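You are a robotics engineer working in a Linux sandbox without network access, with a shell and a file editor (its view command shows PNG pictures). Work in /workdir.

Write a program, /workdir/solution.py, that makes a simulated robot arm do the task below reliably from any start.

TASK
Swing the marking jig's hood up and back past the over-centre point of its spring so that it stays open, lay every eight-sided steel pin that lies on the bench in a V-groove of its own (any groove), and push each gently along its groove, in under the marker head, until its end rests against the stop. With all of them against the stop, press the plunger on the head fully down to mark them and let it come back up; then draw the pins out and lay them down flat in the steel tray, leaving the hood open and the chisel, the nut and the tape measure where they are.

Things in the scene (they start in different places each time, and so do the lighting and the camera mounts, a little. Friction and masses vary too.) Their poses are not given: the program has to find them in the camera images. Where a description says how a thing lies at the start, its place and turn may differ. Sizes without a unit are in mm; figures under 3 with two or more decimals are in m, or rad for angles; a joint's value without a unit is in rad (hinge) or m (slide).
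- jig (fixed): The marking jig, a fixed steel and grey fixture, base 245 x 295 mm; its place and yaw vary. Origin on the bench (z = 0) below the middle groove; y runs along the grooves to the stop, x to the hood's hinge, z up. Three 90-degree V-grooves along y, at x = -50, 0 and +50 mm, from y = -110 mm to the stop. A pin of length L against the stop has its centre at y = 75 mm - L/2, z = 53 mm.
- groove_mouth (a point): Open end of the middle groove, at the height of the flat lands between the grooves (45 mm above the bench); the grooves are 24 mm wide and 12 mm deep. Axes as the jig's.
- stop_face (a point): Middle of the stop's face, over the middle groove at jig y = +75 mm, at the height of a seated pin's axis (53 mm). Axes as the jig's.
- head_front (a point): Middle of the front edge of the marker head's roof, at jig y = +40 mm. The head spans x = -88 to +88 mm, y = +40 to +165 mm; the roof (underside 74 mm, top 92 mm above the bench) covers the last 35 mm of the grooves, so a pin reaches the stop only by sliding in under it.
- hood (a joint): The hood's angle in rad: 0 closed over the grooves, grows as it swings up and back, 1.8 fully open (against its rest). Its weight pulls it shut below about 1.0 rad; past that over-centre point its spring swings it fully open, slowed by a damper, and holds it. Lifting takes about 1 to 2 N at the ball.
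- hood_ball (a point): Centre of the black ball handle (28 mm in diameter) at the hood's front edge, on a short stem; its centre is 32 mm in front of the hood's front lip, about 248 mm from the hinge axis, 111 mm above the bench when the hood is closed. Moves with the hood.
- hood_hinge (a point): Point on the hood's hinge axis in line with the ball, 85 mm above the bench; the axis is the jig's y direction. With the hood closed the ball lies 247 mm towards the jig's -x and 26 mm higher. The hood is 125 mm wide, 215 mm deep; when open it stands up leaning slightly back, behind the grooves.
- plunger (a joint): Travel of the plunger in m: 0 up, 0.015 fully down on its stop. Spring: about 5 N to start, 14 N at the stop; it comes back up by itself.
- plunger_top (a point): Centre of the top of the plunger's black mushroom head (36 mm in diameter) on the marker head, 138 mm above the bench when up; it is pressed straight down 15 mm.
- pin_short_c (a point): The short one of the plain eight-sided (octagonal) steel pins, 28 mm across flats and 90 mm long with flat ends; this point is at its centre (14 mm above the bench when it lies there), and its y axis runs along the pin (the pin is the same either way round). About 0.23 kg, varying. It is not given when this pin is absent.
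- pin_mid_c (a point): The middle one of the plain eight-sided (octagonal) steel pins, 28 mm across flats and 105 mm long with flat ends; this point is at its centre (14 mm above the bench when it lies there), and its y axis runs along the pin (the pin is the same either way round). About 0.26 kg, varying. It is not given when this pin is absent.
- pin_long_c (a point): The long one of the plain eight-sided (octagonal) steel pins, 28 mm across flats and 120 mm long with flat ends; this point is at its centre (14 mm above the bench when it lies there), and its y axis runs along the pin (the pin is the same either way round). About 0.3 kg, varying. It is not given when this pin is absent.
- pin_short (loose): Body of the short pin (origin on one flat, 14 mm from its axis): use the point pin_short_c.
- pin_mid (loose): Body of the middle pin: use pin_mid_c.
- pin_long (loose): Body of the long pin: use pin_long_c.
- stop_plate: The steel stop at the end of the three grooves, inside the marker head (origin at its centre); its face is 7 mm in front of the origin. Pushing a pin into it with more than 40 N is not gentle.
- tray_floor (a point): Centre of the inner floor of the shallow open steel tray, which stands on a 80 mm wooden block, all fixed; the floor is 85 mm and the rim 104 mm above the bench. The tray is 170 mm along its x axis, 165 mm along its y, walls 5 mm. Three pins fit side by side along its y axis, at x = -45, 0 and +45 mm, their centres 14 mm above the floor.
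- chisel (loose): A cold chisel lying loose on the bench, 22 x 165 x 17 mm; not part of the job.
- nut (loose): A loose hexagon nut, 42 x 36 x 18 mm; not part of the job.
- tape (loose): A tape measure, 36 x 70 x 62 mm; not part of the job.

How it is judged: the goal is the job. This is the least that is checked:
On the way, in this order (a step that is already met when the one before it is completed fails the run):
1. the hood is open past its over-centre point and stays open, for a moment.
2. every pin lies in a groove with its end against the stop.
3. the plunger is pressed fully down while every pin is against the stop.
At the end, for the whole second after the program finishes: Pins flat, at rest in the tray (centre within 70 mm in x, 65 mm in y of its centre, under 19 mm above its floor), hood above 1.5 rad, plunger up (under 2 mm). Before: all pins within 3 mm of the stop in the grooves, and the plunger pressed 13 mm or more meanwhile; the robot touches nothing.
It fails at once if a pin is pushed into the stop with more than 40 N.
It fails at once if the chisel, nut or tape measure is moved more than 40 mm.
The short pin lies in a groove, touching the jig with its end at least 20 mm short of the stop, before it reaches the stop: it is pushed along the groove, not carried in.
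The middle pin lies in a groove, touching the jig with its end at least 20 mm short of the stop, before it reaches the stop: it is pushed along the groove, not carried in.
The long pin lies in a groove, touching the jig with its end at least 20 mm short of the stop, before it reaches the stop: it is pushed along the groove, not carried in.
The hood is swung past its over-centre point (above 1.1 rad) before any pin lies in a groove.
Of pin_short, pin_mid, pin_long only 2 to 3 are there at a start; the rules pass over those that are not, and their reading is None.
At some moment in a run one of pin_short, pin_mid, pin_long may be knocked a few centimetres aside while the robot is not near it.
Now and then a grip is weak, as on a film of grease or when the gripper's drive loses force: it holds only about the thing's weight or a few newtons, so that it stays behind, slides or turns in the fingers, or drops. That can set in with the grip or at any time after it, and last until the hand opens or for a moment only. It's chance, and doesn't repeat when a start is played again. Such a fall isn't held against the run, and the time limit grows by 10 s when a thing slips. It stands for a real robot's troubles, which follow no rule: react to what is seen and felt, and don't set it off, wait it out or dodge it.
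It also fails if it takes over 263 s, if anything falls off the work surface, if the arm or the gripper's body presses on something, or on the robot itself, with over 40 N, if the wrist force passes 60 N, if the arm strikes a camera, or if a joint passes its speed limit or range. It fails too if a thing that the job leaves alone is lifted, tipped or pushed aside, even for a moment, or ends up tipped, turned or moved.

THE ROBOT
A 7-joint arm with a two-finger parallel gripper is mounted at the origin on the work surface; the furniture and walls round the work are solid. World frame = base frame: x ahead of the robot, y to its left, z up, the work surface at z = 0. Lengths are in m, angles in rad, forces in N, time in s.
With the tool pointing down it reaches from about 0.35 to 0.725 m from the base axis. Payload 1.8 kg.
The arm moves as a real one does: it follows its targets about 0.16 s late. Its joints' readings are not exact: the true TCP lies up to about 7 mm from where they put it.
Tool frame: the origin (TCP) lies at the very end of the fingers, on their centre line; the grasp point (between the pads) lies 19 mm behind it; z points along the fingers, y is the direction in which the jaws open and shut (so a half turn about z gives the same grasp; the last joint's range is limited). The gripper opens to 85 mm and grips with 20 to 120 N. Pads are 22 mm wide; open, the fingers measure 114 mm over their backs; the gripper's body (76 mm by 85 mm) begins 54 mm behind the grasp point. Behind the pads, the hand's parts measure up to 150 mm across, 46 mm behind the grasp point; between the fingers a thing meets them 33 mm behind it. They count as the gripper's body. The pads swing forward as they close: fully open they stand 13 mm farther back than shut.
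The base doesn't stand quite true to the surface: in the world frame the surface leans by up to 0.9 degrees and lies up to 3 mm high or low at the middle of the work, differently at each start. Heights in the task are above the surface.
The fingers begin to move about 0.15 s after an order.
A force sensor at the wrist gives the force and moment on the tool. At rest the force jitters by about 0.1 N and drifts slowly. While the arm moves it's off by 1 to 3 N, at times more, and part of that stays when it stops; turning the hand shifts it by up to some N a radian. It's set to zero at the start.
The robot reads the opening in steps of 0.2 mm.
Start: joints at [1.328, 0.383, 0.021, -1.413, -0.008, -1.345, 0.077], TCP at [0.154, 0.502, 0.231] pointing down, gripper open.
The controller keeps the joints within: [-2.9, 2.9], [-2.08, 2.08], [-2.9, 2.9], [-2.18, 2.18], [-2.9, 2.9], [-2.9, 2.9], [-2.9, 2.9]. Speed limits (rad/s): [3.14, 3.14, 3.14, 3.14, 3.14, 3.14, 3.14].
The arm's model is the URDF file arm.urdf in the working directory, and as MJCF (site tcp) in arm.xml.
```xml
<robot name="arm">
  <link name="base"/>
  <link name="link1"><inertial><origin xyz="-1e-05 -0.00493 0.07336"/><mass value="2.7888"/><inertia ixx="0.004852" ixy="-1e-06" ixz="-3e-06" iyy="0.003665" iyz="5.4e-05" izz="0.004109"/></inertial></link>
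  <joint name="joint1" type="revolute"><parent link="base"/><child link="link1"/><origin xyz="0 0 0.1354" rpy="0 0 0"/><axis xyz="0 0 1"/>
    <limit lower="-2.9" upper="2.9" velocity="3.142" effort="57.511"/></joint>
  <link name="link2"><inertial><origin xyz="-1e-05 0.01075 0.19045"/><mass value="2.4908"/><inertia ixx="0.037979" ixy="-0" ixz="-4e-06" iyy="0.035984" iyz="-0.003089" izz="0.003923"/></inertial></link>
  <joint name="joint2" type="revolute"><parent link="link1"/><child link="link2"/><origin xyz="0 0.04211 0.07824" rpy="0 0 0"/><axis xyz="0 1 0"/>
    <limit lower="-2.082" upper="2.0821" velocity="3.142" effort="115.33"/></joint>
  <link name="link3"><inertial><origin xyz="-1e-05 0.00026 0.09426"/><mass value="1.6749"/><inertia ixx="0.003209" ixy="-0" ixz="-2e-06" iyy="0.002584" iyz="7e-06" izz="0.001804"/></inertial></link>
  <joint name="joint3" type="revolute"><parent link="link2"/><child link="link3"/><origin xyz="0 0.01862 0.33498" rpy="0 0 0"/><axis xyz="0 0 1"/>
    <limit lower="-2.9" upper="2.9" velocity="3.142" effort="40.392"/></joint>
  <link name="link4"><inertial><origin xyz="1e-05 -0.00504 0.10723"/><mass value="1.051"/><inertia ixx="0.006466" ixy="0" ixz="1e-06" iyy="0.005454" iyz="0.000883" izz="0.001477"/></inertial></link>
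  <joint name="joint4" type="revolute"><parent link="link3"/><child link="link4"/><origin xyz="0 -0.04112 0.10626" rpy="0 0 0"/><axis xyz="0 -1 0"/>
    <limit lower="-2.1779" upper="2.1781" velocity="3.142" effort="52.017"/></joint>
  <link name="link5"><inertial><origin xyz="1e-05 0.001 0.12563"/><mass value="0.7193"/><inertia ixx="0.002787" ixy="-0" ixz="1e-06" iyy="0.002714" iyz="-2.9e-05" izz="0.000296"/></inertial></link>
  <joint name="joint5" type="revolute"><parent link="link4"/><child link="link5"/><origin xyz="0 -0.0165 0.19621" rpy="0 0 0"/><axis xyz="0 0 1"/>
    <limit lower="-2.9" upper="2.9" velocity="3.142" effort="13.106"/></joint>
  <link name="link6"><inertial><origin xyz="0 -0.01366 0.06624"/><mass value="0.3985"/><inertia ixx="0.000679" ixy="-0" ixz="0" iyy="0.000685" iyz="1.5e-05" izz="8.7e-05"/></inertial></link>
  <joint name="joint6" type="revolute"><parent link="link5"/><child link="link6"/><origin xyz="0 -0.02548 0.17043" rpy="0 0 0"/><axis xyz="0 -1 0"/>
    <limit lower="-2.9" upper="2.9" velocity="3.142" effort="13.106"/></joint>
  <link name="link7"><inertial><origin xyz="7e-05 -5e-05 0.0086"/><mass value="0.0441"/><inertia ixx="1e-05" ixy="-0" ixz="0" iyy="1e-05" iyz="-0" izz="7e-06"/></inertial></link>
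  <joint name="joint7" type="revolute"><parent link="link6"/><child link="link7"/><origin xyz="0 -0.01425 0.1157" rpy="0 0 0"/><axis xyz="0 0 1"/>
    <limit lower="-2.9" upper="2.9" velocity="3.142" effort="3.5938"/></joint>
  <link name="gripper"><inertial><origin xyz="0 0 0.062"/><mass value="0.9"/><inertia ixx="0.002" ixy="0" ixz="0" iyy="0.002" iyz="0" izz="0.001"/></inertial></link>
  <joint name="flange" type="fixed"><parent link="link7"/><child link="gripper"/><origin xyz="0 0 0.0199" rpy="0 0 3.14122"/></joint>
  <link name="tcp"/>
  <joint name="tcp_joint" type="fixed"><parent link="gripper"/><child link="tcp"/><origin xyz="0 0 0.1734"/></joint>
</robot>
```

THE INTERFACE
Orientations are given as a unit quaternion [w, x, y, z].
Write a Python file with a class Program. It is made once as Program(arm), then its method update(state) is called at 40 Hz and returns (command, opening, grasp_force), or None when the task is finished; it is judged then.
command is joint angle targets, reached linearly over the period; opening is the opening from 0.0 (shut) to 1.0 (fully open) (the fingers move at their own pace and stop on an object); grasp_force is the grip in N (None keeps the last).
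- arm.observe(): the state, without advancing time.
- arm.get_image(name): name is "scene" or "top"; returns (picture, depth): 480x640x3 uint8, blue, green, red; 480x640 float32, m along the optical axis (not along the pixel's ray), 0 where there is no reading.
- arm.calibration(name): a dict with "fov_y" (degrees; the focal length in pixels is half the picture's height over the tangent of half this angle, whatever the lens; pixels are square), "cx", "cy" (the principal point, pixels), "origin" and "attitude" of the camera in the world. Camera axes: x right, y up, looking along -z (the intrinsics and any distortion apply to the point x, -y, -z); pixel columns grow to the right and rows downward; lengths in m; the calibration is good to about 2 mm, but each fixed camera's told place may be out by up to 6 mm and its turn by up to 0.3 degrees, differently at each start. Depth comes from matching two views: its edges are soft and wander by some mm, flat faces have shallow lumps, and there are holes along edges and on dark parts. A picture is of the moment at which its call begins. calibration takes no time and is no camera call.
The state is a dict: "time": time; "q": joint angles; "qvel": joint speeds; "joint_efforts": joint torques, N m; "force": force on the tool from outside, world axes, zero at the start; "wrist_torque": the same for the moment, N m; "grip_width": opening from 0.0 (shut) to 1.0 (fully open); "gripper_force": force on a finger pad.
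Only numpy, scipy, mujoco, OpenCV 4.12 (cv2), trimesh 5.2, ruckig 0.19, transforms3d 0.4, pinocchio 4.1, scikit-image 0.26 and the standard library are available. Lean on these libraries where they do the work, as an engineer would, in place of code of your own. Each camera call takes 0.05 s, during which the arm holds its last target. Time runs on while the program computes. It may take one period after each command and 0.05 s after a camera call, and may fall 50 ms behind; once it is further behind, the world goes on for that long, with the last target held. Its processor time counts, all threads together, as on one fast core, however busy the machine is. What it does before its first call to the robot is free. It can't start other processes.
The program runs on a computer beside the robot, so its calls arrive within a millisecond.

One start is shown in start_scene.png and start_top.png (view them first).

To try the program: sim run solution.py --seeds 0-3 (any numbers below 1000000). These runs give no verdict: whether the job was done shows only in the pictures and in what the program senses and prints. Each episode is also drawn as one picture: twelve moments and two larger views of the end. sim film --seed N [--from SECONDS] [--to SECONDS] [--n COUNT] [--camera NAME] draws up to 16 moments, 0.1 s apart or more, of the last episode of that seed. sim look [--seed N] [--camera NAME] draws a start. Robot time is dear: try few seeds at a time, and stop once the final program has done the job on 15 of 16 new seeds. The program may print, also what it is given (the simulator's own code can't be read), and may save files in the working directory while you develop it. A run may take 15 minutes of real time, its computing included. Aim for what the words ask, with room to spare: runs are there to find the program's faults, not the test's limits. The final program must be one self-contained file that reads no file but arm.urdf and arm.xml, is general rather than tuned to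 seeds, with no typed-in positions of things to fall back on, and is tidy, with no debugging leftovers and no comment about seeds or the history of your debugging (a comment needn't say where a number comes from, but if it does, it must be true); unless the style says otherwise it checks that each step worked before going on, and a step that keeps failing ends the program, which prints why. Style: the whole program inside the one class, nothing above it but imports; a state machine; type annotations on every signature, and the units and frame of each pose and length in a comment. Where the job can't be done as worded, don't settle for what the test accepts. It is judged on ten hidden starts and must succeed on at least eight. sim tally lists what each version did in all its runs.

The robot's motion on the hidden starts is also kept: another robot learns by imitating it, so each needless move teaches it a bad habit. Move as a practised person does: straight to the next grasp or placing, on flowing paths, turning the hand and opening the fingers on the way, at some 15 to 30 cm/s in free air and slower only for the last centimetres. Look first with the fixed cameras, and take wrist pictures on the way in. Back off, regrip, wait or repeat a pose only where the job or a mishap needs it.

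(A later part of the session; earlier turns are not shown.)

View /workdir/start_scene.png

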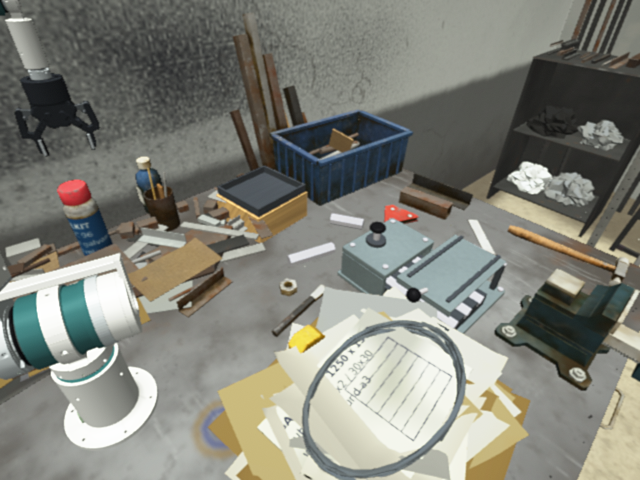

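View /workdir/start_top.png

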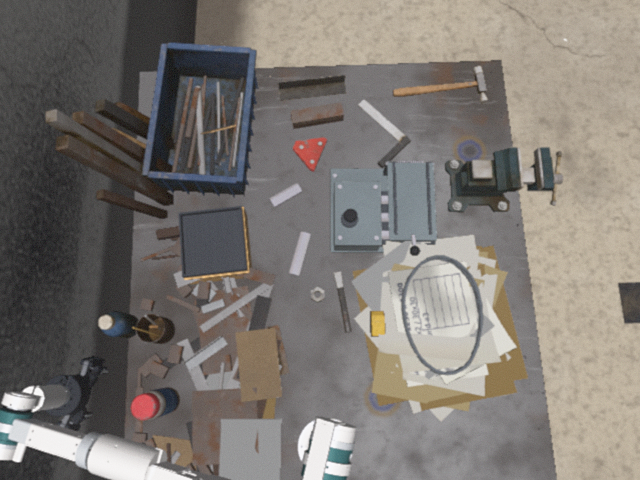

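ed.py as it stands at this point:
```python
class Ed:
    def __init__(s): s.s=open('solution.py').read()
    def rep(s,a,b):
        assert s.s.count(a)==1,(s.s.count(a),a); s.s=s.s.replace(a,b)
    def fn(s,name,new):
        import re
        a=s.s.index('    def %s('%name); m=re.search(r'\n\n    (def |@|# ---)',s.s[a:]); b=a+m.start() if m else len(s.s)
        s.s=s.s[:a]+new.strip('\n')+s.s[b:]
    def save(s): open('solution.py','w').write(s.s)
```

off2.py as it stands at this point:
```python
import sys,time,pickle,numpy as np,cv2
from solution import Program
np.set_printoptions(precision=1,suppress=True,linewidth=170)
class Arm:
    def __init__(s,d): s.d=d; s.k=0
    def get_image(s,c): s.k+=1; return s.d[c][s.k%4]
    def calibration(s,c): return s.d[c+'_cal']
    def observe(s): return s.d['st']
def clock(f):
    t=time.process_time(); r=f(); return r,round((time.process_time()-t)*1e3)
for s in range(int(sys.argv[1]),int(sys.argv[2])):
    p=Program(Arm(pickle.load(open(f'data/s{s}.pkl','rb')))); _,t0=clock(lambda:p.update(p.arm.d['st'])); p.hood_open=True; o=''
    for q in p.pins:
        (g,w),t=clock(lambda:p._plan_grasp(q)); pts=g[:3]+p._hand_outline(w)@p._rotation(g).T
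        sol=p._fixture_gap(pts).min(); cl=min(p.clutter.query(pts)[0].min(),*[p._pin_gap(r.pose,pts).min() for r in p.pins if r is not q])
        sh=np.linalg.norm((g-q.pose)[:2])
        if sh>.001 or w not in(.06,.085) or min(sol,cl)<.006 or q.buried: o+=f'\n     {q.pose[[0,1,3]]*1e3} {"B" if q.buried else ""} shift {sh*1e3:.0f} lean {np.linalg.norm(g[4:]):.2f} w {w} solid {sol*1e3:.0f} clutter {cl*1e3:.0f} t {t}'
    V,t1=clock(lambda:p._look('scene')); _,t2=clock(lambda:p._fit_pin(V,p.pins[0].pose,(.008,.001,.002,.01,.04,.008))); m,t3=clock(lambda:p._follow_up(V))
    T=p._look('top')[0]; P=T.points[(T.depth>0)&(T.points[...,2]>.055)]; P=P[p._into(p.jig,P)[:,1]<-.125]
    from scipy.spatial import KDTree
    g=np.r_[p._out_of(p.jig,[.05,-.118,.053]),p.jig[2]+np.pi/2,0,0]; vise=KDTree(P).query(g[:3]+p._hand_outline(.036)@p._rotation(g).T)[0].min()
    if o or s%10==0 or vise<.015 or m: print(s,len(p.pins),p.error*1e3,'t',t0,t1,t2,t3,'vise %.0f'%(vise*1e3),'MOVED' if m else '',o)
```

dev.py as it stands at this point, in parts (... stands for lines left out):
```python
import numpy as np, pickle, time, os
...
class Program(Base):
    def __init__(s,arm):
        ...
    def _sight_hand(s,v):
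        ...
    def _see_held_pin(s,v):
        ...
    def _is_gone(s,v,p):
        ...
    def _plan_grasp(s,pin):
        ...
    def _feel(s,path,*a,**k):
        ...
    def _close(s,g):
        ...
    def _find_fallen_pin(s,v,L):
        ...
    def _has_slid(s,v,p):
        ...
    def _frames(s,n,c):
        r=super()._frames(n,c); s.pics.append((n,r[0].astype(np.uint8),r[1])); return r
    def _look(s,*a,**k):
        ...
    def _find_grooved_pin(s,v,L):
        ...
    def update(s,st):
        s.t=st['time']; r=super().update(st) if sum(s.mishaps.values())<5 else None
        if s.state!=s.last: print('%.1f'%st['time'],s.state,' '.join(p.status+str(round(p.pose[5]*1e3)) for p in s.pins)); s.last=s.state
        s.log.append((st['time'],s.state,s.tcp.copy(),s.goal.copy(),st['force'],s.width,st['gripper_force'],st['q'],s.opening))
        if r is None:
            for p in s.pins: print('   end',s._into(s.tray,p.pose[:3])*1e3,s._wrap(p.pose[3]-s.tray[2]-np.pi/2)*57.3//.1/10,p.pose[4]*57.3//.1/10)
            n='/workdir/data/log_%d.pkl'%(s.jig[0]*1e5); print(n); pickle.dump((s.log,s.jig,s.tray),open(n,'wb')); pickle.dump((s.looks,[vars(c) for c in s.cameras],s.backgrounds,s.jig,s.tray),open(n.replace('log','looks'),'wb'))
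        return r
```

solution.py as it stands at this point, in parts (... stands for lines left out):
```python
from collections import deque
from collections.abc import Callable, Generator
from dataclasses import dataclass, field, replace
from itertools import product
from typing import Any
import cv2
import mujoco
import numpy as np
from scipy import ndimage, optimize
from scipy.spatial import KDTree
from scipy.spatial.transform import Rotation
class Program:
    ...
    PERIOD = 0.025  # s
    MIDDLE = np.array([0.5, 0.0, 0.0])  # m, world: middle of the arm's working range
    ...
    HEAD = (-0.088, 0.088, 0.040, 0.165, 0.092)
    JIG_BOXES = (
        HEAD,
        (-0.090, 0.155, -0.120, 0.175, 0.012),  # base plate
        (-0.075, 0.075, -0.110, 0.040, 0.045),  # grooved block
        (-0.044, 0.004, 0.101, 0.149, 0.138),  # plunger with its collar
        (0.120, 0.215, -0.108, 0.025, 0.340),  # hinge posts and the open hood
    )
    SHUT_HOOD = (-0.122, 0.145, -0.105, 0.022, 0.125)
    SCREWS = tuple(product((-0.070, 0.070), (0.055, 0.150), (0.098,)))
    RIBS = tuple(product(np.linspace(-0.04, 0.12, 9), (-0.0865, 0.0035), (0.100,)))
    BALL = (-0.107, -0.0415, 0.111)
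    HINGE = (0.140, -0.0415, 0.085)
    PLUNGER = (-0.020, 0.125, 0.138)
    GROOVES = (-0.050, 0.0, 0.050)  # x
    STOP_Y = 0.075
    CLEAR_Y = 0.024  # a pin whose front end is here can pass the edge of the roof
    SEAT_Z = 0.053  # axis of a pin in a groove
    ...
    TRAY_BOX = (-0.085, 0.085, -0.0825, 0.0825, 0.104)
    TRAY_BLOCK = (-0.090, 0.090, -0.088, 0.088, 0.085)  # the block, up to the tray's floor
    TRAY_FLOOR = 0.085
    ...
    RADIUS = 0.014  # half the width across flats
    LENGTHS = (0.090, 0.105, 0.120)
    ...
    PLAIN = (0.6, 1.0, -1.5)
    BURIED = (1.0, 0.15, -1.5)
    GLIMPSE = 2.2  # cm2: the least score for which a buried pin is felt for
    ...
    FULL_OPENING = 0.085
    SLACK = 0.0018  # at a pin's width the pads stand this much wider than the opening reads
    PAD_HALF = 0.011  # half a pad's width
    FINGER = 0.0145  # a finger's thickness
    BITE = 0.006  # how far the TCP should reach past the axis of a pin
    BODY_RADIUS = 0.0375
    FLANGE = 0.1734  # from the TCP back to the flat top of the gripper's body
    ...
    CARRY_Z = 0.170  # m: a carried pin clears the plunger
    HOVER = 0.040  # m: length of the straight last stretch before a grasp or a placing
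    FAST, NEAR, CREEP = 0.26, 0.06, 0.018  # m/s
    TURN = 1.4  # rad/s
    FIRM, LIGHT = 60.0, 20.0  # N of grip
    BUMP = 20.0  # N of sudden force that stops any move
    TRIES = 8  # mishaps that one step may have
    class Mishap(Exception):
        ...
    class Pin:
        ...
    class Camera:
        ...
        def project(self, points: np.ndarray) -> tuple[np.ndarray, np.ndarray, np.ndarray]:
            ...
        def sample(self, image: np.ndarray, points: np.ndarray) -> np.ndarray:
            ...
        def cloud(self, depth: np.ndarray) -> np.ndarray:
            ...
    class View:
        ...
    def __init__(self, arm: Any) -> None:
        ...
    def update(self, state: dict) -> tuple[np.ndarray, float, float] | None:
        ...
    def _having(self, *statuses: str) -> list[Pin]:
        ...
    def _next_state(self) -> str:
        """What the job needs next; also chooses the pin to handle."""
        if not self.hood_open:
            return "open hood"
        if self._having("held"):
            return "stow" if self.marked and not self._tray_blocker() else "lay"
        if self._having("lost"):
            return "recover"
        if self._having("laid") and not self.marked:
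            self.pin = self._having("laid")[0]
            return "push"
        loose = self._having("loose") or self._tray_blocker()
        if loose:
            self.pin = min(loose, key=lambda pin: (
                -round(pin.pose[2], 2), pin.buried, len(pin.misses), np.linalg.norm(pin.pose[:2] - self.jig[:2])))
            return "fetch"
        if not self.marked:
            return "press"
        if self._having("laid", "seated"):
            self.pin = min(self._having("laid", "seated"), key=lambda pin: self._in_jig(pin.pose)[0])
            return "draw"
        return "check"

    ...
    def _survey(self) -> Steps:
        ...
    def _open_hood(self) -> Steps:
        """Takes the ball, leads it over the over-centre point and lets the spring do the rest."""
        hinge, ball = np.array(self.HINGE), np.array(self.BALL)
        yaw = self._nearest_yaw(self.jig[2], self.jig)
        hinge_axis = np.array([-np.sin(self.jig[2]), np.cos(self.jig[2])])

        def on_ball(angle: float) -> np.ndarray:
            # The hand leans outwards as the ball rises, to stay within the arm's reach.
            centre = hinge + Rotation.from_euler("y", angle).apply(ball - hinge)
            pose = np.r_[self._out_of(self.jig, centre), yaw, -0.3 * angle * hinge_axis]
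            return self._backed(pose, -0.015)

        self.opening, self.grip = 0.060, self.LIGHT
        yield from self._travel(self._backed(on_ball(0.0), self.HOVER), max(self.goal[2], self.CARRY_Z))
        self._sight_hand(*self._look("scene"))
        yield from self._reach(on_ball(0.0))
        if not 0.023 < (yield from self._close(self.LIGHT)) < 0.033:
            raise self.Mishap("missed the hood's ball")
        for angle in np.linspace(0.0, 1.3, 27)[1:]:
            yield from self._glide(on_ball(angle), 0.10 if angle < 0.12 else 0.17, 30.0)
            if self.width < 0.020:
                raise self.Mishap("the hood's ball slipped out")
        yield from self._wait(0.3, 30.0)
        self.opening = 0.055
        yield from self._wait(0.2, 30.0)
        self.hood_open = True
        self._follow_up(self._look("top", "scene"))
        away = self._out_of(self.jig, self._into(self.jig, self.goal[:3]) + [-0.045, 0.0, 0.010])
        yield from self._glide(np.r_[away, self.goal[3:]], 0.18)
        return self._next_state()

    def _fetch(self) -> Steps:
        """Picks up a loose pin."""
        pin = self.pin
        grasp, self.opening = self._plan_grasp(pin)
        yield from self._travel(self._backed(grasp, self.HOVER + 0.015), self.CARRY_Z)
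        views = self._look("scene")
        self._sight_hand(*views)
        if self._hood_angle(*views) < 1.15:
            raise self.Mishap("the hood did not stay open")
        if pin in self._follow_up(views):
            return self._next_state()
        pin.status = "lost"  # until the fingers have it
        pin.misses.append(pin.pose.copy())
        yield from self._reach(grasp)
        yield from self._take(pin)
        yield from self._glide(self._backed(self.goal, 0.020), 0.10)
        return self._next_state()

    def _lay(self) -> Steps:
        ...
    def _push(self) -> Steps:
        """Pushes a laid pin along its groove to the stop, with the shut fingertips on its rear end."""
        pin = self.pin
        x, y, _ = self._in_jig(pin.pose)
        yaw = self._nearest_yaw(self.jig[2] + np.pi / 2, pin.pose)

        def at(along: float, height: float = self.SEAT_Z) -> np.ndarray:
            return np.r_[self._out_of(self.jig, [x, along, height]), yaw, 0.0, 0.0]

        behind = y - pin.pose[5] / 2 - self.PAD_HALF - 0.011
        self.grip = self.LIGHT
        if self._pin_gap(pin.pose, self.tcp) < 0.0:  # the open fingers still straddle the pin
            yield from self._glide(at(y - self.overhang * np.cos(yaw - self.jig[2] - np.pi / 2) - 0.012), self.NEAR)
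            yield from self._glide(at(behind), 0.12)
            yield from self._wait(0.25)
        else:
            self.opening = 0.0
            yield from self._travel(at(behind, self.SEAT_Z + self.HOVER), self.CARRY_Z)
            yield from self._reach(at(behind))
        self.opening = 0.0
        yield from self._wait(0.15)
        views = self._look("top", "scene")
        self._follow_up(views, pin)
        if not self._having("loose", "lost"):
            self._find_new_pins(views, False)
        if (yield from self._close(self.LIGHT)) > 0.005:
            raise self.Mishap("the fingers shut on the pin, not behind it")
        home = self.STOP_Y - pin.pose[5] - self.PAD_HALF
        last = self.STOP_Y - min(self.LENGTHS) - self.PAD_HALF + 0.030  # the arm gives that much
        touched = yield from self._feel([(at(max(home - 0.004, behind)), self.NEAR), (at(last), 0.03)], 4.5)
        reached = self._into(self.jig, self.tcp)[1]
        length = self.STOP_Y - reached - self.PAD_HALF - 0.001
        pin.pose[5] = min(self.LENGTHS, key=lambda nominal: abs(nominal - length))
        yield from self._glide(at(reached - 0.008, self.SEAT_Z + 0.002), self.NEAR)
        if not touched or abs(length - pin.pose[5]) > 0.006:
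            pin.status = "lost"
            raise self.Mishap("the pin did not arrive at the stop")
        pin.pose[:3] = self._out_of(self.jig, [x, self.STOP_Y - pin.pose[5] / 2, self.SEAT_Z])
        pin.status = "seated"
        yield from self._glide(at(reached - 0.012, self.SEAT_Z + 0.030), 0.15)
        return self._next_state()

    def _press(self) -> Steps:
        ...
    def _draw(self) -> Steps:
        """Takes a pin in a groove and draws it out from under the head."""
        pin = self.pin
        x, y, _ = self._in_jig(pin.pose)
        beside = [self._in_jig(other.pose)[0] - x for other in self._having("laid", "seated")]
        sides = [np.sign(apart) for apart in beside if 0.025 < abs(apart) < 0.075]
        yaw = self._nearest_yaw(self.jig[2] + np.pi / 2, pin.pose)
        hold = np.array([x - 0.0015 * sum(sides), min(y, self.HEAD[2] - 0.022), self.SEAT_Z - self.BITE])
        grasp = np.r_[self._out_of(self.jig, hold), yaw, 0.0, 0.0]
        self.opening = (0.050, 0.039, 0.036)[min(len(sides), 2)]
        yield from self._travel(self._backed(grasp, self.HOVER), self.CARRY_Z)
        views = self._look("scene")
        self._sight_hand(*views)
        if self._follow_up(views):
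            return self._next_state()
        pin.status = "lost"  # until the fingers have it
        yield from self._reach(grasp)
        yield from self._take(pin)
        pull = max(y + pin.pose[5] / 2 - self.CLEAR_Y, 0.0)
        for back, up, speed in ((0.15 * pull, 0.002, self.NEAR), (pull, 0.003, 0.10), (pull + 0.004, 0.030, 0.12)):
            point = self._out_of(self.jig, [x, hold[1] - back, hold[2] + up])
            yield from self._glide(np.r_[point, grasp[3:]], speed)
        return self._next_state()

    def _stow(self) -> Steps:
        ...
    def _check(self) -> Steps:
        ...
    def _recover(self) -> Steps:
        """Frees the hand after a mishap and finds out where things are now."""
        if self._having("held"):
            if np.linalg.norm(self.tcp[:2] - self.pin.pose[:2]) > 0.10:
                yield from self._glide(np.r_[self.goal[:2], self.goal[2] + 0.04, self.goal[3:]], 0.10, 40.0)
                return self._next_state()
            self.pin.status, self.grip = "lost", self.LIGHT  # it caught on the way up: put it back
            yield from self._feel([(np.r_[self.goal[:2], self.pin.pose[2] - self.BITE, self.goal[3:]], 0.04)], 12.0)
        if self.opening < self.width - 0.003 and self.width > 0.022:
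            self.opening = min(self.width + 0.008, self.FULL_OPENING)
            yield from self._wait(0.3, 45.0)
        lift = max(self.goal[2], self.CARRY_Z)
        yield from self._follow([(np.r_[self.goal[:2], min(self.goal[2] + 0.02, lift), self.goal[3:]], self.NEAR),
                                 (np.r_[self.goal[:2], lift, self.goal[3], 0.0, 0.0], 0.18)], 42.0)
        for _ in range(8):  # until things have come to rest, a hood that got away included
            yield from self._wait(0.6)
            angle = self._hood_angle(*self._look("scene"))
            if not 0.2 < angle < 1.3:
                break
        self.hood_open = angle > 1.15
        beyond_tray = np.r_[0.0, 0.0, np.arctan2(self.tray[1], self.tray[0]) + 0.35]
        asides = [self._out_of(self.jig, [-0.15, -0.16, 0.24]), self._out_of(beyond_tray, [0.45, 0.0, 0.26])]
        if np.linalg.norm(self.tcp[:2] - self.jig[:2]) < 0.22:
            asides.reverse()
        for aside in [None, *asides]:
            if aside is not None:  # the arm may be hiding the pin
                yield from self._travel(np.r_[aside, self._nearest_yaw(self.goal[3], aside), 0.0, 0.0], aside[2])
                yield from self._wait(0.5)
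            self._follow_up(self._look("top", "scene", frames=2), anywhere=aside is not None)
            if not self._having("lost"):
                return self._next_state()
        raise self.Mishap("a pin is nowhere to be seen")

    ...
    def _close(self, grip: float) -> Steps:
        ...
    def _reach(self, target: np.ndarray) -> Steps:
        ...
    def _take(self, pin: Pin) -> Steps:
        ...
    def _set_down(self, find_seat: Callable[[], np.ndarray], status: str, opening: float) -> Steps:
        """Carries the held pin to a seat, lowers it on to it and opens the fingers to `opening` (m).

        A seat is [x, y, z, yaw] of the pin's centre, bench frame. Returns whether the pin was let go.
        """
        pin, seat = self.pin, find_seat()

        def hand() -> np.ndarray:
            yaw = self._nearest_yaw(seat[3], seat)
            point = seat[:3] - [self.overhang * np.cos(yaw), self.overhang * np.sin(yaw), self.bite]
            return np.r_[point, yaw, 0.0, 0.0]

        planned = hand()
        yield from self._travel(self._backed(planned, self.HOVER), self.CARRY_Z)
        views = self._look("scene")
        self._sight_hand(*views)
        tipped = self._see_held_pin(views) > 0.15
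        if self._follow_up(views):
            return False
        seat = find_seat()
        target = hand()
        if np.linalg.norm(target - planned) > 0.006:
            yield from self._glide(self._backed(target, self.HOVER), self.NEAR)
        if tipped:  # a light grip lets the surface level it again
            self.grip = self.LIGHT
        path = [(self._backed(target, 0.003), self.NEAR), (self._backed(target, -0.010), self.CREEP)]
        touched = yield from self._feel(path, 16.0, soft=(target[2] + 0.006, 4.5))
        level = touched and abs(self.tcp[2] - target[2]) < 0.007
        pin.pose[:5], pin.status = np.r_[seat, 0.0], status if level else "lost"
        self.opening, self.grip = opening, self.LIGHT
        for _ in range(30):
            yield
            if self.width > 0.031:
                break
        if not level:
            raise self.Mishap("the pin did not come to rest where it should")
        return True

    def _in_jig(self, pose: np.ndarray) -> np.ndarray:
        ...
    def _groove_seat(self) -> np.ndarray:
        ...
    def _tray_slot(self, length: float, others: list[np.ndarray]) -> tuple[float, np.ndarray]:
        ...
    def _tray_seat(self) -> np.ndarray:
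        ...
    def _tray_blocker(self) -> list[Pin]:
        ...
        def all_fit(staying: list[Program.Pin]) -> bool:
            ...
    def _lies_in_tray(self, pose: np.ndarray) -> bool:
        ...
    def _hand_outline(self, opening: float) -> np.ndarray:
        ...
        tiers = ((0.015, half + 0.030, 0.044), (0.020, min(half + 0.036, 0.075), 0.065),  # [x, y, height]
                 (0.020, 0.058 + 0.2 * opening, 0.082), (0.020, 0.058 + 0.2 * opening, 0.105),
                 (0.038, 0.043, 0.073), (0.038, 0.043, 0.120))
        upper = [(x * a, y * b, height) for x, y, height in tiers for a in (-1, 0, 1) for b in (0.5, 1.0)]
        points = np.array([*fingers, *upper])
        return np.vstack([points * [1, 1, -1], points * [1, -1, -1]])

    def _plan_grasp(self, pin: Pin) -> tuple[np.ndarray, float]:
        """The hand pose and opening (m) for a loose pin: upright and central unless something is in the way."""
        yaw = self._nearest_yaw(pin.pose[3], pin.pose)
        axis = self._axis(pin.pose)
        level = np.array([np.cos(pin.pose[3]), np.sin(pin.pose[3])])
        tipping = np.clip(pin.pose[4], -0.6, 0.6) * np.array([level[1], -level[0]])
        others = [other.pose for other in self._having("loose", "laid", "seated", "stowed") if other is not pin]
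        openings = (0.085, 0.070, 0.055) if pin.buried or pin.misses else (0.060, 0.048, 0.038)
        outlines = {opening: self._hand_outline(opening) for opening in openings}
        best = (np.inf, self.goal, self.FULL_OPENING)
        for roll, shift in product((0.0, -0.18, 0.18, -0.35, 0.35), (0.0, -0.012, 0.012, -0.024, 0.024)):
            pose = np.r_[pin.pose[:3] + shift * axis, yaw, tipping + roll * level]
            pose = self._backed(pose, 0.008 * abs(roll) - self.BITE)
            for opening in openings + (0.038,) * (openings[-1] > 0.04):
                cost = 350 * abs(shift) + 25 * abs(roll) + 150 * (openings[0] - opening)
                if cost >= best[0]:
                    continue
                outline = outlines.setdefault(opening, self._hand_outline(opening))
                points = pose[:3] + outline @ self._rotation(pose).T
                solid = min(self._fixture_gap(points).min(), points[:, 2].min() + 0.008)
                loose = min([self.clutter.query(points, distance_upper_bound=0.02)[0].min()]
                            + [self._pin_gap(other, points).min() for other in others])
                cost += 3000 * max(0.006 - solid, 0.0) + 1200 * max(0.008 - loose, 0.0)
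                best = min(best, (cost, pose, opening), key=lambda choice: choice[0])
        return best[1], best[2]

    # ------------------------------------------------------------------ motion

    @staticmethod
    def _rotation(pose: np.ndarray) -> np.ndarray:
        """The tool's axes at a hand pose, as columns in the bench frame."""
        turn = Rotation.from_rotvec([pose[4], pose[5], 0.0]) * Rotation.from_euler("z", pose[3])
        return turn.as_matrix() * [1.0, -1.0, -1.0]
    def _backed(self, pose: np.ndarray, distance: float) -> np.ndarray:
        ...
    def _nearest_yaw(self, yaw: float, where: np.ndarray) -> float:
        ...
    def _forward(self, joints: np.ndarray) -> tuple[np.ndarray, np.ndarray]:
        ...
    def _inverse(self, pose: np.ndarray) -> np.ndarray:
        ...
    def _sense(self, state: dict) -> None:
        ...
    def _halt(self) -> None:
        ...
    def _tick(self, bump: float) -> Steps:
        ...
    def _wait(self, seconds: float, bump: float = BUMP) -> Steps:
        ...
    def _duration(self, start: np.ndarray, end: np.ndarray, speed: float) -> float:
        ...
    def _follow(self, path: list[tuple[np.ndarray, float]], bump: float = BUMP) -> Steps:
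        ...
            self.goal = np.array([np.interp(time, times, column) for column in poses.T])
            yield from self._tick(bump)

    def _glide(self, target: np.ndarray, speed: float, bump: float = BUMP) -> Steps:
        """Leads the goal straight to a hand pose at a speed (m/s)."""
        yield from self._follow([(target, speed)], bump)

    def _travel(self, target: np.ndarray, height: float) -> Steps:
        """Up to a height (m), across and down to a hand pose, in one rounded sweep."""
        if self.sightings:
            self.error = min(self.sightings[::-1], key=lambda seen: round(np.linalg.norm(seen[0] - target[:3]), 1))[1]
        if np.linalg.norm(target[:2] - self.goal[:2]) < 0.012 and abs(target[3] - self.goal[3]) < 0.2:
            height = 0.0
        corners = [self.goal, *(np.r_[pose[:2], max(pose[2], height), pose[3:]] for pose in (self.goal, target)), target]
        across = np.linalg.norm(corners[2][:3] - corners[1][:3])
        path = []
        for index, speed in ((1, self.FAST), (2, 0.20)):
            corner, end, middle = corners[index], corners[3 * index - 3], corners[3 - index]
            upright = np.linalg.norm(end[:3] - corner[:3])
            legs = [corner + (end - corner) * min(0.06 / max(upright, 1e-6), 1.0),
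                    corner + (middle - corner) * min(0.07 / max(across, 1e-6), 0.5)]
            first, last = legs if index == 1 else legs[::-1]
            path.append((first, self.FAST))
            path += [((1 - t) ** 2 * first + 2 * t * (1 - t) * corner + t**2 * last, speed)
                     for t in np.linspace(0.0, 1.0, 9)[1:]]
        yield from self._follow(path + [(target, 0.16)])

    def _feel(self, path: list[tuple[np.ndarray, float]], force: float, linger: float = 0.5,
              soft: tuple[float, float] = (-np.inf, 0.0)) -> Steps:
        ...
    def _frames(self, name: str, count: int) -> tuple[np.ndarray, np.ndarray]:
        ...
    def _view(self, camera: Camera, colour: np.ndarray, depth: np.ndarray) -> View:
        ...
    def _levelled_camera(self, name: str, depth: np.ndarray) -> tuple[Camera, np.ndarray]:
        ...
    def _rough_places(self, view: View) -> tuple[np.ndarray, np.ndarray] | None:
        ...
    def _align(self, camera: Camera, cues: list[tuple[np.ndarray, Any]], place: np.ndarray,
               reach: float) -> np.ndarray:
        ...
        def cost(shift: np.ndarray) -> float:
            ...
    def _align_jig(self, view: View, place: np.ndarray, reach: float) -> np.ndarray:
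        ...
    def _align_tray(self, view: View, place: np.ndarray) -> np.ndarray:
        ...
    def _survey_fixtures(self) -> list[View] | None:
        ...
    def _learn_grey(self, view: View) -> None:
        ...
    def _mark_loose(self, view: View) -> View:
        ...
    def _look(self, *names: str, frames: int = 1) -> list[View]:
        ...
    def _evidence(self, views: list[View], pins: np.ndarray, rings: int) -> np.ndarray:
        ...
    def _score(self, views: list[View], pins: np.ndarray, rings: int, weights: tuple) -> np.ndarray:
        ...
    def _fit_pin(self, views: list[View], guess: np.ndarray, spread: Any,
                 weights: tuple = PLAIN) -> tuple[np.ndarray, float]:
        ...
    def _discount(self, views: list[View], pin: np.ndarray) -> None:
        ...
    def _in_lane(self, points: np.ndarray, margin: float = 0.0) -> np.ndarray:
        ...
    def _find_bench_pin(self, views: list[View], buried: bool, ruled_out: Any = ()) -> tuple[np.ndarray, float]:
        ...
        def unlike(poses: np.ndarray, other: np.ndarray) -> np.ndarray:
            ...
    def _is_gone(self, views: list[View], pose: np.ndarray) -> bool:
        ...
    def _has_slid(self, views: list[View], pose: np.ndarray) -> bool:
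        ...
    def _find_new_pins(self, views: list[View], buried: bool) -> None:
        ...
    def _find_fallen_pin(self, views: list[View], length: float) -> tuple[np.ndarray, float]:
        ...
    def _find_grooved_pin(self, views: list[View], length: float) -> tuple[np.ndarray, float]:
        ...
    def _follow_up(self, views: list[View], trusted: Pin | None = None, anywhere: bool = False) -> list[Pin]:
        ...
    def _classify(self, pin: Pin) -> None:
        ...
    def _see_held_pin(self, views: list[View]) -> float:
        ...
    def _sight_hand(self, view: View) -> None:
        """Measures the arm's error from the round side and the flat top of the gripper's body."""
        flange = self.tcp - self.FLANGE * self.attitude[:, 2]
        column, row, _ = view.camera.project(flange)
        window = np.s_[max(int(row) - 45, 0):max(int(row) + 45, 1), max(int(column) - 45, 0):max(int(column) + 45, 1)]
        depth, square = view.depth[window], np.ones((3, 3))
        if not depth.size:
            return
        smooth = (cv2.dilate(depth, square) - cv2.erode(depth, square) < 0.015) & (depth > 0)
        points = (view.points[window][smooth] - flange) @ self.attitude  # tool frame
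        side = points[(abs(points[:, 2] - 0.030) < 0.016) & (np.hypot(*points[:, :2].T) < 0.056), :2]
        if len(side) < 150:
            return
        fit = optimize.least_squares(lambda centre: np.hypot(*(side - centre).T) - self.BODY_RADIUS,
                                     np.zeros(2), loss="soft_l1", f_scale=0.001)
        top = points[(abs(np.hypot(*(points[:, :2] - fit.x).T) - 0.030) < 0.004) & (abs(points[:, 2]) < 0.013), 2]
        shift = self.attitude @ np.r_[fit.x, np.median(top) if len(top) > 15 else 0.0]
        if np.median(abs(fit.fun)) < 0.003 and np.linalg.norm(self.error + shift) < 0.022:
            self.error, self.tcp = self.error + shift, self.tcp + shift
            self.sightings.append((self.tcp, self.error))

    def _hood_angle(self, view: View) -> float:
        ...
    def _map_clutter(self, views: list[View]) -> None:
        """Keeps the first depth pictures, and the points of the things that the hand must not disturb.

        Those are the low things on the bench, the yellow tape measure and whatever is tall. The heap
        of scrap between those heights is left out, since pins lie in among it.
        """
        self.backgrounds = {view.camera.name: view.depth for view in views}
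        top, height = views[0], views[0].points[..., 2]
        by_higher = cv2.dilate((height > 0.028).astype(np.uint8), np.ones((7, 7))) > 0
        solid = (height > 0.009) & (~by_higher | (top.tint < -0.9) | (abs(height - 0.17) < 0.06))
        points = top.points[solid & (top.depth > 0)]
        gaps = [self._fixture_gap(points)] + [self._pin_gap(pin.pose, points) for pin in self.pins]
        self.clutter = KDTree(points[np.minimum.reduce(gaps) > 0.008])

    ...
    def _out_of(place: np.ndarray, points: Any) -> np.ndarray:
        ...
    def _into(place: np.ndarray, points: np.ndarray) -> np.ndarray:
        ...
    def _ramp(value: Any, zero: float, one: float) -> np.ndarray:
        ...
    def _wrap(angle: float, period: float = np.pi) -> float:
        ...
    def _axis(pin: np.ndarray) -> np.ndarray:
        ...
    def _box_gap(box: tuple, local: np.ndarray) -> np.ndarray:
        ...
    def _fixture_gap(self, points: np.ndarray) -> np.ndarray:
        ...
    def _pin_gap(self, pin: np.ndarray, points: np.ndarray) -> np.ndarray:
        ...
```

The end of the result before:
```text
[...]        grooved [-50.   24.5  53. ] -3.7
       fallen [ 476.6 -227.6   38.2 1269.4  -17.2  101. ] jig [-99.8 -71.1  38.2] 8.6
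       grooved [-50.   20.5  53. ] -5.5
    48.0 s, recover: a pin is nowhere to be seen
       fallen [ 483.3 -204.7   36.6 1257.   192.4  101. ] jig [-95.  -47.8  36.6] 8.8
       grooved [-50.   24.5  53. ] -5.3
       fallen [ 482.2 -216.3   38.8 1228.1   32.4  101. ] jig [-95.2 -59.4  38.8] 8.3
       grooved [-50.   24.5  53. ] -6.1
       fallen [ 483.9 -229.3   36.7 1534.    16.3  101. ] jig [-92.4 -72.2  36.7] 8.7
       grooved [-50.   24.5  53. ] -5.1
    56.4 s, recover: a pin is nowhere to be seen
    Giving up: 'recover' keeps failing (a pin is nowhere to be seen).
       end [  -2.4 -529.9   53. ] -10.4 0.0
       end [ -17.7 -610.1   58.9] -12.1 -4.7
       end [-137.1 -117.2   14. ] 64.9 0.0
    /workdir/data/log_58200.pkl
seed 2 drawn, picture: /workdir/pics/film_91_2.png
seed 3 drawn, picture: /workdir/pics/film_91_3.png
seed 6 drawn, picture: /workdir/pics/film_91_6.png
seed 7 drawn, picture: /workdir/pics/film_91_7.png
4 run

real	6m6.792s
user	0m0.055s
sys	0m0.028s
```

```bash
cd /workdir; cat > rp.py <<'E'
import pickle,numpy as np,cv2
from solution import Program
np.set_printoptions(precision=1,suppress=True,linewidth=170)
def load(n):
    looks,cams,bg,jig,tray=pickle.load(open(f'data/looks_{n}.pkl','rb'))
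    p=Program(None); p.cameras=[p.Camera(**c) for c in cams]; p.backgrounds=bg; p.jig=jig; p.tray=tray; p.hood_open=True
    return p,looks
def views(p,look):
    p.tcp,p.attitude=look[4],look[5]; p.pins=[p.Pin(a.copy(),b) for a,b in look[3]]
    return [p._mark_loose(p._view([c for c in p.cameras if c.name==n][0],im.astype(np.float32),D)) for n,im,D in look[2]]
E
python - <<'E'
from rp import *
p,looks=load(55455); ims=[]
for l in looks:
    if l[1]=='fetch' and 19<l[0]<33.5:
        V=views(p,l)[0]; u,v,_=V.camera.project(p.tcp+[0,0,.1]); u,v=int(u),int(v)
        fl=p.tcp-p.FLANGE*p.attitude[:,2]; pts=(V.points.reshape(-1,3)-fl)@p.attitude
        print(l[0],p.tcp*1e3,((abs(pts[:,2]-.03)<.016)&(np.hypot(*pts[:,:2].T)<.056)).sum())
        ims.append(cv2.resize(l[2][0][1][v-70:v+70,u-70:u+70],None,fx=4,fy=4))
l=[l for l in looks if l[1]=='recover' and len(l[2])==2][0]
d=pickle.load(open('data/s3.pkl','rb')); T=p._view(p.cameras[0],d['top'][0][0].astype(np.float32),p.backgrounds['top'])
I=np.zeros((560,560,3),np.uint8)
for V in (T,p._view(p.cameras[1],d['scene'][0][0].astype(np.float32),p.backgrounds['scene'])):
  P=V.points[V.depth>0]; P=P[np.argsort(P[:,2])]; P=P[(P[:,2]>.01)&(abs(P[:,0]-.7)<.14)&(abs(P[:,1]-.2)<.14)]
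  C=cv2.applyColorMap(np.clip(P[:,2]/.25*255,0,255).astype(np.uint8),cv2.COLORMAP_TURBO)[:,0]
  for q,c in zip(P,C): cv2.circle(I,(int((q[0]-.56)*2000),int((.34-q[1])*2000)),1,c.tolist(),-1)
  print(np.percentile(P[:,2],[90,99]))  ; R=P[(P[:,2]>.15)&(P[:,0]>.65)]; print(R[:,2].max()*1e3,R[np.argmin(np.linalg.norm(R[:,:2]-[.679,.165],axis=1))]*1e3)
cv2.circle(I,(int((.679-.56)*2000),int((.34-.165)*2000)),130,(255,255,255))
cv2.imwrite('m.png',np.hstack(ims+[I]))
E
```

View /workdir/m.png

```text
21.375 [656.5 101.5 118.9] 273
32.95 [680.3 164.2 118.9] 193
[0.1 0.2]
160.19055 [678.7 215.8 152.8]
[0.2 0.2]
187.80022 [681.6 214.1 153.8]
```

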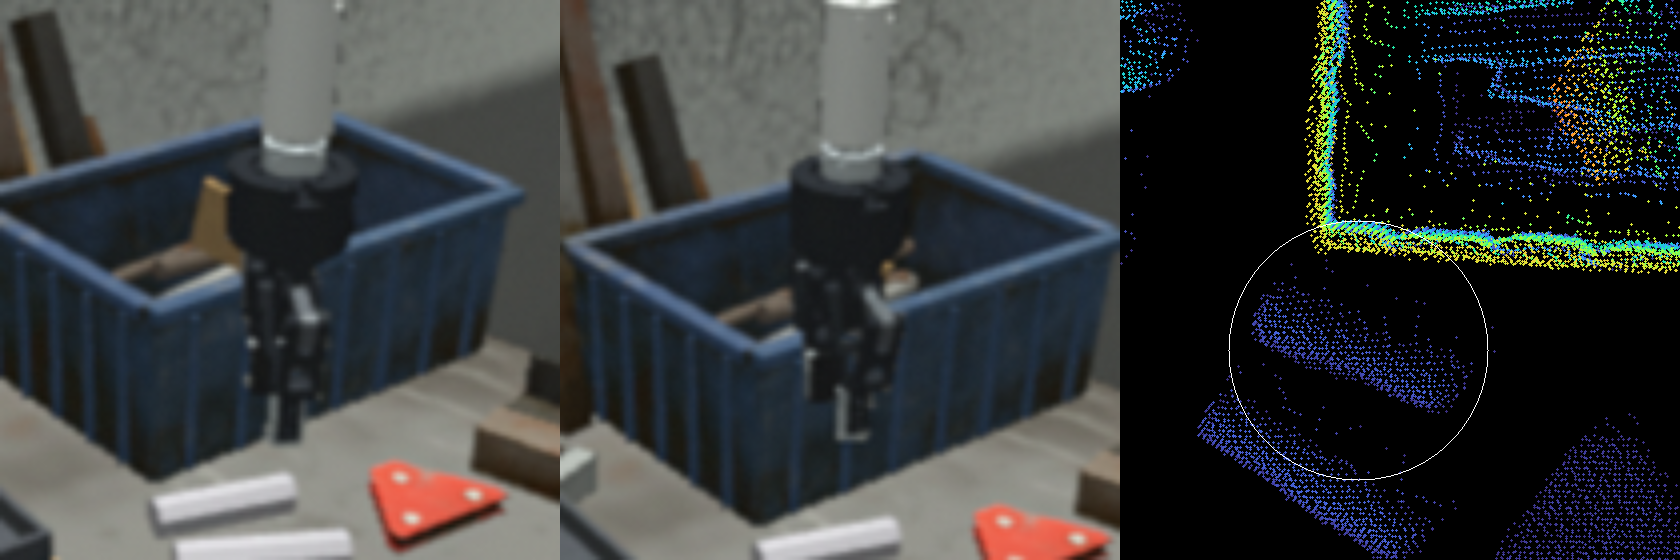

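```bash
cd /workdir; python - <<'E'
from ed import Ed
e=Ed()
e.rep('''            self.pin = self._having("laid")[0]
''','''            self.pin = min(self._having("laid"), key=lambda pin: self._pin_gap(pin.pose, self.tcp))
''')
e.rep('''        smooth = (cv2.dilate(depth, square) - cv2.erode(depth, square) < 0.015) & (depth > 0)
''','''        nearest = cv2.erode(np.where(depth > 0, depth, np.inf), square)
        smooth = (cv2.dilate(depth, square) - nearest < 0.022) & (depth > 0)
''')
e.rep("< 0.016) & (np.hypot(*points[:, :2].T) < 0.056)","< 0.018) & (np.hypot(*points[:, :2].T) < 0.056)")
e.rep("len(side) < 150","len(side) < 100")
# travel sets the fingers once they are clear
e.rep('''    def _travel(self, target: np.ndarray, height: float) -> Steps:
        """Up to a height (m), across and down to a hand pose, in one rounded sweep."""
''','''    def _travel(self, target: np.ndarray, height: float, opening: float) -> Steps:
        """Up to a height (m), across and down to a hand pose, in one rounded sweep.

        The fingers go to `opening` (m) on the way, once they have risen clear.
        """
''')
e.rep("        yield from self._follow(path + [(target, 0.16)])\n","""        clear = min(self.tcp[2] + 0.025, height - 0.03)
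        for _ in self._follow(path + [(target, 0.16)]):
            if self.tcp[2] > clear:
                self.opening = opening
            yield
        self.opening = opening
""")
e.rep('''        self.opening, self.grip = 0.060, self.LIGHT
        yield from self._travel(self._backed(on_ball(0.0), self.HOVER), max(self.goal[2], self.CARRY_Z))''','''        yield from self._travel(self._backed(on_ball(0.0), self.HOVER), max(self.goal[2], self.CARRY_Z), 0.060)''')
e.rep('''        grasp, self.opening = self._plan_grasp(pin)
        yield from self._travel(self._backed(grasp, self.HOVER + 0.015), self.CARRY_Z)''','''        grasp, opening = self._plan_grasp(pin)
        yield from self._travel(self._backed(grasp, self.HOVER), self.CARRY_Z, opening)''')
e.rep('''            self.opening = 0.0
            yield from self._travel(at(behind, self.SEAT_Z + self.HOVER), self.CARRY_Z)
''','''            yield from self._travel(at(behind, self.SEAT_Z + self.HOVER), self.CARRY_Z, 0.0)
''')
e.rep('''        self.opening = 0.0
        yield from self._travel(self._backed(top, 0.015), self.CARRY_Z)''','''        yield from self._travel(self._backed(top, 0.015), self.CARRY_Z, 0.0)''')
e.rep('''        self.opening = (0.050, 0.039, 0.036)[min(len(sides), 2)]
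        yield from self._travel(self._backed(grasp, self.HOVER), self.CARRY_Z)''','''        opening = (0.050, 0.039, 0.036)[min(len(sides), 2)]
        yield from self._travel(self._backed(grasp, self.HOVER), self.CARRY_Z, opening)''')
e.rep("self._travel(self._backed(planned, self.HOVER), self.CARRY_Z)","self._travel(self._backed(planned, self.HOVER), self.CARRY_Z, 0.0)")
e.rep("aside), 0.0, 0.0], aside[2])","aside), 0.0, 0.0], aside[2], self.opening)")
e.rep("yield from self._glide(self._backed(self.goal, 0.020), 0.10)","yield from self._glide(self._backed(self.goal, self.HOVER), 0.14)")
e.fn('_plan_grasp','''
    def _plan_grasp(self, pin: Pin) -> tuple[np.ndarray, float]:
        """The hand pose and opening (m) for a loose pin: upright and central unless something is in the way."""
        yaw = self._nearest_yaw(pin.pose[3], pin.pose)
        heading = np.array([np.cos(pin.pose[3]), np.sin(pin.pose[3])])
        tipping = np.clip(pin.pose[4], -0.6, 0.6) * np.array([heading[1], -heading[0]])
        others = [other.pose for other in self._having("loose", "laid", "seated", "stowed") if other is not pin]
        openings = (0.085, 0.070, 0.055, 0.040) if pin.buried else (0.060, 0.048, 0.038)
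        outlines = {opening: self._hand_outline(opening) for opening in openings}
        margin = 0.008 + 0.005 * len(pin.misses)  # m: the room wanted round the hand
        best = (np.inf, self.goal, self.FULL_OPENING)
        for roll, shift, opening in product((0.0, -0.18, 0.18, -0.35, 0.35), (0.0, -0.012, 0.012, -0.024, 0.024), openings):
            cost = 350 * abs(shift) + 25 * abs(roll) + 150 * (openings[0] - opening)
            if cost >= best[0]:
                continue
            pose = np.r_[pin.pose[:3] + shift * self._axis(pin.pose), yaw, tipping + roll * heading]
            pose = self._backed(pose, 0.008 * abs(roll) - self.BITE)
            way_in = [self._backed(pose, back)[:3] for back in (0.0, self.HOVER / 2)]
            way_in += [self._backed(pose, self.HOVER)[:3] + [0.0, 0.0, up] for up in np.arange(0.0, 0.10, 0.015)]
            points = (np.array(way_in)[:, None] + outlines[opening] @ self._rotation(pose).T).reshape(-1, 3)
            fixed = self._fixture_gap(points).min()
            loose = min([self.clutter.query(points, distance_upper_bound=margin)[0].min()]
                        + [self._pin_gap(other, points).min() for other in others])
            cost += 3000 * (max(margin - 0.002 - fixed, 0.0) + max(-0.002 - points[:, 2].min(), 0.0))
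            cost += 2000 * max(margin - loose, 0.0)
            best = min(best, (cost, pose, opening), key=lambda choice: choice[0])
        return best[1], best[2]
''')
e.rep('''        self.clutter = KDTree(points[np.minimum.reduce(gaps) > 0.008])''','''        points = points[np.minimum.reduce(gaps) > 0.008]
        tall = points[points[:, 2] > 0.04]
        self.clutter = KDTree(np.vstack([points, tall - [0.0, 0.0, 0.012], tall - [0.0, 0.0, 0.024]]))''')
e.save()
s=open('dev.py').read()
s=s.replace("pickle.dump((s.looks,","pickle.dump((s.looks[:30],").replace("r[0].astype(np.uint8),r[1])","r[0].astype(np.uint8),(r[1].clip(0,3)*20000).astype(np.uint16))")
open('dev.py','w').write(s)
s=open('rp.py').read()
s=s.replace("im.astype(np.float32),D)","im.astype(np.float32),D if D.dtype==np.float32 else D.astype(np.float32)/20000)")
open('rp.py','w').write(s)
s=open('off2.py').read()
s=s.replace("if o or s%10==0 or vise<.015 or m:","if o or m:")
open('off2.py','w').write(s)
E
ls -la data/looks*; python - <<'E'
from rp import *
for n in (55455,56358,57849):
    p,looks=load(n); o=[]
    for l in looks:
        if len(l[2])==1:
            V=views(p,l)[0]; p.error=np.zeros(3); k=len(p.sightings); p._sight_hand(V); o.append(str(p.error*1e3) if len(p.sightings)>k else 'FAIL')
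    print(*o)
E
export OMP_NUM_THREADS=1; for k in 0 20 40 60; do python off2.py $k $((k+20)) > o$k.log 2>&1 & done; wait; cat o0.log o20.log o40.log o60.log
```

```text
-rw-r--r-- 1 agent agent 54077886 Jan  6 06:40 data/looks_55455.pkl
-rw-r--r-- 1 agent agent 62682061 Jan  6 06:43 data/looks_56358.pkl
-rw-r--r-- 1 agent agent 56229691 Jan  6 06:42 data/looks_57849.pkl
-rw-r--r-- 1 agent agent 67108864 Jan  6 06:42 data/looks_58200.pkl
[6.7 2.9 2. ] [-3.5  0.4 -2. ] [-0.3  0.3  0. ] [-0.6  0.1 -0.1] [-0.3  1.1 -0.7] [-0.7  1.5 -1.9] [-0.   0.4 -2.5] [ 0.5  0.4 -2.9] [ 0.3  0.6 -3.2] [-0.1  0.3 -2.9]
[ 4.6  3.8 -0.4] [-2.7 -0.  -0.4] [-0.9  0.7 -0.1] [-0.7  1.4  0.4] [ 0.7 -1.6 -0.4] [1.  0.4 0.9] [ 1.3 -0.1 -0.8] [-0.2 -1.5  2. ] [-0.9  1.   0.6] [-0.  -0.2 -0.5] [ 0.6 -0.2 -0. ] [-0.1  2.  -0.6] [-1.   0.6  0. ] [-1.5  2.2 -0.3] [ 0.6  0.6 -0.7] [ 0.7 -2.1 -0. ]
[6.7 3.8 2.1] [-3.5  1.5 -1.9] [-0.1  0.2  0.2] [ 1.2 -1.5  1.7] [-0.6  0.9  0.2] [-0.1  1.4  0. ] [-1.7 -2.3 -0.3] [ 0.2 -0.6 -0.6] [1.1 1.1 0.1] [ 0.7 -0.1 -0.3] [-0.4  1.9 -0.3] [ 0.9 -0.9 -0.1] [ 1.3  0.4 -1.2] [-0.2  1.1 -0.7] [ 0.8 -0.6  0.8]
2 3 [-2.6  1.7 -3.1] t 941 20 28 9 vise 35  
     [ 381.5  214.5 1623.5] B shift 0 lean 0.00 w 0.085 solid 5 clutter 74 t 5
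3 3 [-6.2  0.4 -3. ] t 834 18 23 7 vise 32  
     [ 678.3  165.8 2758.2]  shift 1 lean 0.35 w 0.038 solid 90 clutter 8 t 131
6 3 [-6.   1.9 -6. ] t 1105 18 23 7 vise 29  
     [ 635.9   28.6 3066.5]  shift 1 lean 0.18 w 0.048 solid 7 clutter 65 t 72
     [ 368.6  218.1 1553.4] B shift 0 lean 0.00 w 0.085 solid 8 clutter 67 t 3
7 3 [-2.7  4.2 -5.3] t 1035 19 24 7 vise 50  
     [ 355.9  213.4 2864.1] B shift 12 lean 0.00 w 0.085 solid 8 clutter 55 t 16
11 3 [-9.1  0.8 -3. ] t 853 20 28 7 vise 45  
     [ 569.8  190.1 1370.1]  shift 12 lean 0.00 w 0.06 solid 7 clutter 39 t 10
13 2 [-1.4  6.1 -3.8] t 918 19 24 5 vise 59  
     [ 615.4  220.5 2443.7]  shift 12 lean 0.18 w 0.048 solid 16 clutter 9 t 62
14 3 [-6.5  5.9 -2.8] t 840 20 23 7 vise 38  
     [ 610.5  177.4 3007.1]  shift 1 lean 0.18 w 0.038 solid 8 clutter 21 t 41
     [ 435.9  165.4 2950.9]  shift 1 lean 0.18 w 0.048 solid 10 clutter 37 t 42
18 3 [-0.2  3.1 -5.2] t 673 18 30 12 vise 46  
     [669.9 162.3 476. ]  shift 12 lean 0.18 w 0.06 solid 13 clutter 14 t 54
     [ 421.5  173.9 2099.6]  shift 12 lean 0.00 w 0.06 solid 7 clutter 58 t 10
24 3 [-7.1 10.8 -3.5] t 968 24 36 10 vise 36  
     [ 658.    38.8 2933. ]  shift 1 lean 0.18 w 0.048 solid 6 clutter 38 t 118
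28 3 [-4.7  7.1 -6. ] t 1037 18 23 7 vise 46  
     [ 399.5  165.9 2919.8]  shift 1 lean 0.35 w 0.048 solid 8 clutter 46 t 106
30 3 [-3.4  2.5 -5.7] t 836 19 26 8 vise 37  
     [581.6  55.2 490.9]  shift 0 lean 0.00 w 0.06 solid 6 clutter 5 t 15
32 3 [-3.9  7.6 -3.7] t 1030 22 27 8 vise 57  
     [366.6 291.2 982.4] B shift 12 lean 0.00 w 0.085 solid 10 clutter 26 t 10
41 3 [-4.8  4.5 -3.4] t 1008 26 42 11 vise 45  
     [ 496.9  168.7 3186.8]  shift 1 lean 0.35 w 0.048 solid 8 clutter 11 t 170
42 3 [-1.8  2.9 -4.8] t 1045 20 30 8 vise 42  
     [ 634.4  179.1 3047.7]  shift 12 lean 0.18 w 0.06 solid 12 clutter 15 t 54
46 3 [-2.4  0.2 -5.8] t 1035 25 37 11 vise 20  
     [ 661.8   94.4 2351.2]  shift 12 lean 0.00 w 0.06 solid 45 clutter 11 t 24
     [ 623.3   38.3 2566.9]  shift 0 lean 0.00 w 0.038 solid 14 clutter 12 t 11
52 2 [-0.  -0.7 -6.3] t 892 22 24 7 vise 46  
     [ 556.7  113.3 2523.9]  shift 12 lean 0.00 w 0.06 solid 6 clutter 53 t 14
59 3 [-4.4 -1.9 -4.2] t 1003 23 38 11 vise 48  
     [ 571.4  133.1 2933.7]  shift 0 lean 0.00 w 0.048 solid 6 clutter 54 t 6
60 2 [ 0.3  3.1 -4.7] t 1223 24 35 8 vise 74  
     [ 465.7  133.3 2847.3]  shift 0 lean 0.00 w 0.06 solid 5 clutter 25 t 6
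     [ 664.8  161.5 2853.9]  shift 1 lean 0.18 w 0.038 solid 5 clutter 7 t 134
62 2 [-7.2  1.2 -5.9] t 1141 17 22 4 vise 58  
     [638.7 158.  437.8]  shift 12 lean 0.00 w 0.06 solid 23 clutter 16 t 9
63 3 [-4.4 -2.8 -3.8] t 945 23 39 10 vise 67  
     [ 662.9   98.7 1224.5]  shift 0 lean 0.00 w 0.048 solid 43 clutter 9 t 8
66 3 [-7.3  1.6 -3.2] t 1080 25 41 11 vise 48  
     [ 527.7  152.6 2511.1]  shift 0 lean 0.00 w 0.06 solid 5 clutter 11 t 6
67 3 [-6.7  2.7 -6.6] t 1009 17 23 7 vise 24  
     [ 665.8  141.8 1802.2]  shift 0 lean 0.00 w 0.048 solid 40 clutter 11 t 5
     [ 624.2   61.7 1876.9]  shift 0 lean 0.00 w 0.048 solid 52 clutter 8 t 5
68 3 [ 0.6  5.1 -4.6] t 867 17 22 7 vise 57  
     [ 600.6  177.6 2907.8]  shift 1 lean 0.18 w 0.038 solid 8 clutter 32 t 37
     [ 396.2  212.7 1451. ] B shift 0 lean 0.00 w 0.085 solid 8 clutter 67 t 3
72 3 [-3.  -0.7 -4.4] t 918 19 24 11 vise 67  
     [570.6  60.1 314.9]  shift 1 lean 0.18 w 0.048 solid 9 clutter 20 t 37
     [ 378.4  210.  2846.4] B shift 0 lean 0.00 w 0.085 solid 31 clutter 35 t 3
73 3 [-7.7  4.  -3.5] t 760 18 23 8 vise 42  
     [627.6 157.1  77. ]  shift 1 lean 0.18 w 0.06 solid 6 clutter 18 t 58
75 2 [-2.   1.9 -1.1] t 879 19 24 4 vise 29  
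     [ 459.9  158.2 2343.2]  shift 0 lean 0.00 w 0.06 solid 5 clutter 66 t 4
77 2 [-5.5  6.1 -1.4] t 1007 24 39 7 vise 35  
     [ 610.8  210.4 2136.8]  shift 1 lean 0.18 w 0.038 solid 26 clutter 8 t 95
     [ 713.9   39.2 3139.2]  shift 0 lean 0.00 w 0.048 solid 7 clutter 33 t 8
79 3 [-3.8  4.9 -3.9] t 635 19 22 7 vise 6  
     [ 439.8  148.8 2971.6]  shift 1 lean 0.18 w 0.048 solid 8 clutter 44 t 36
```

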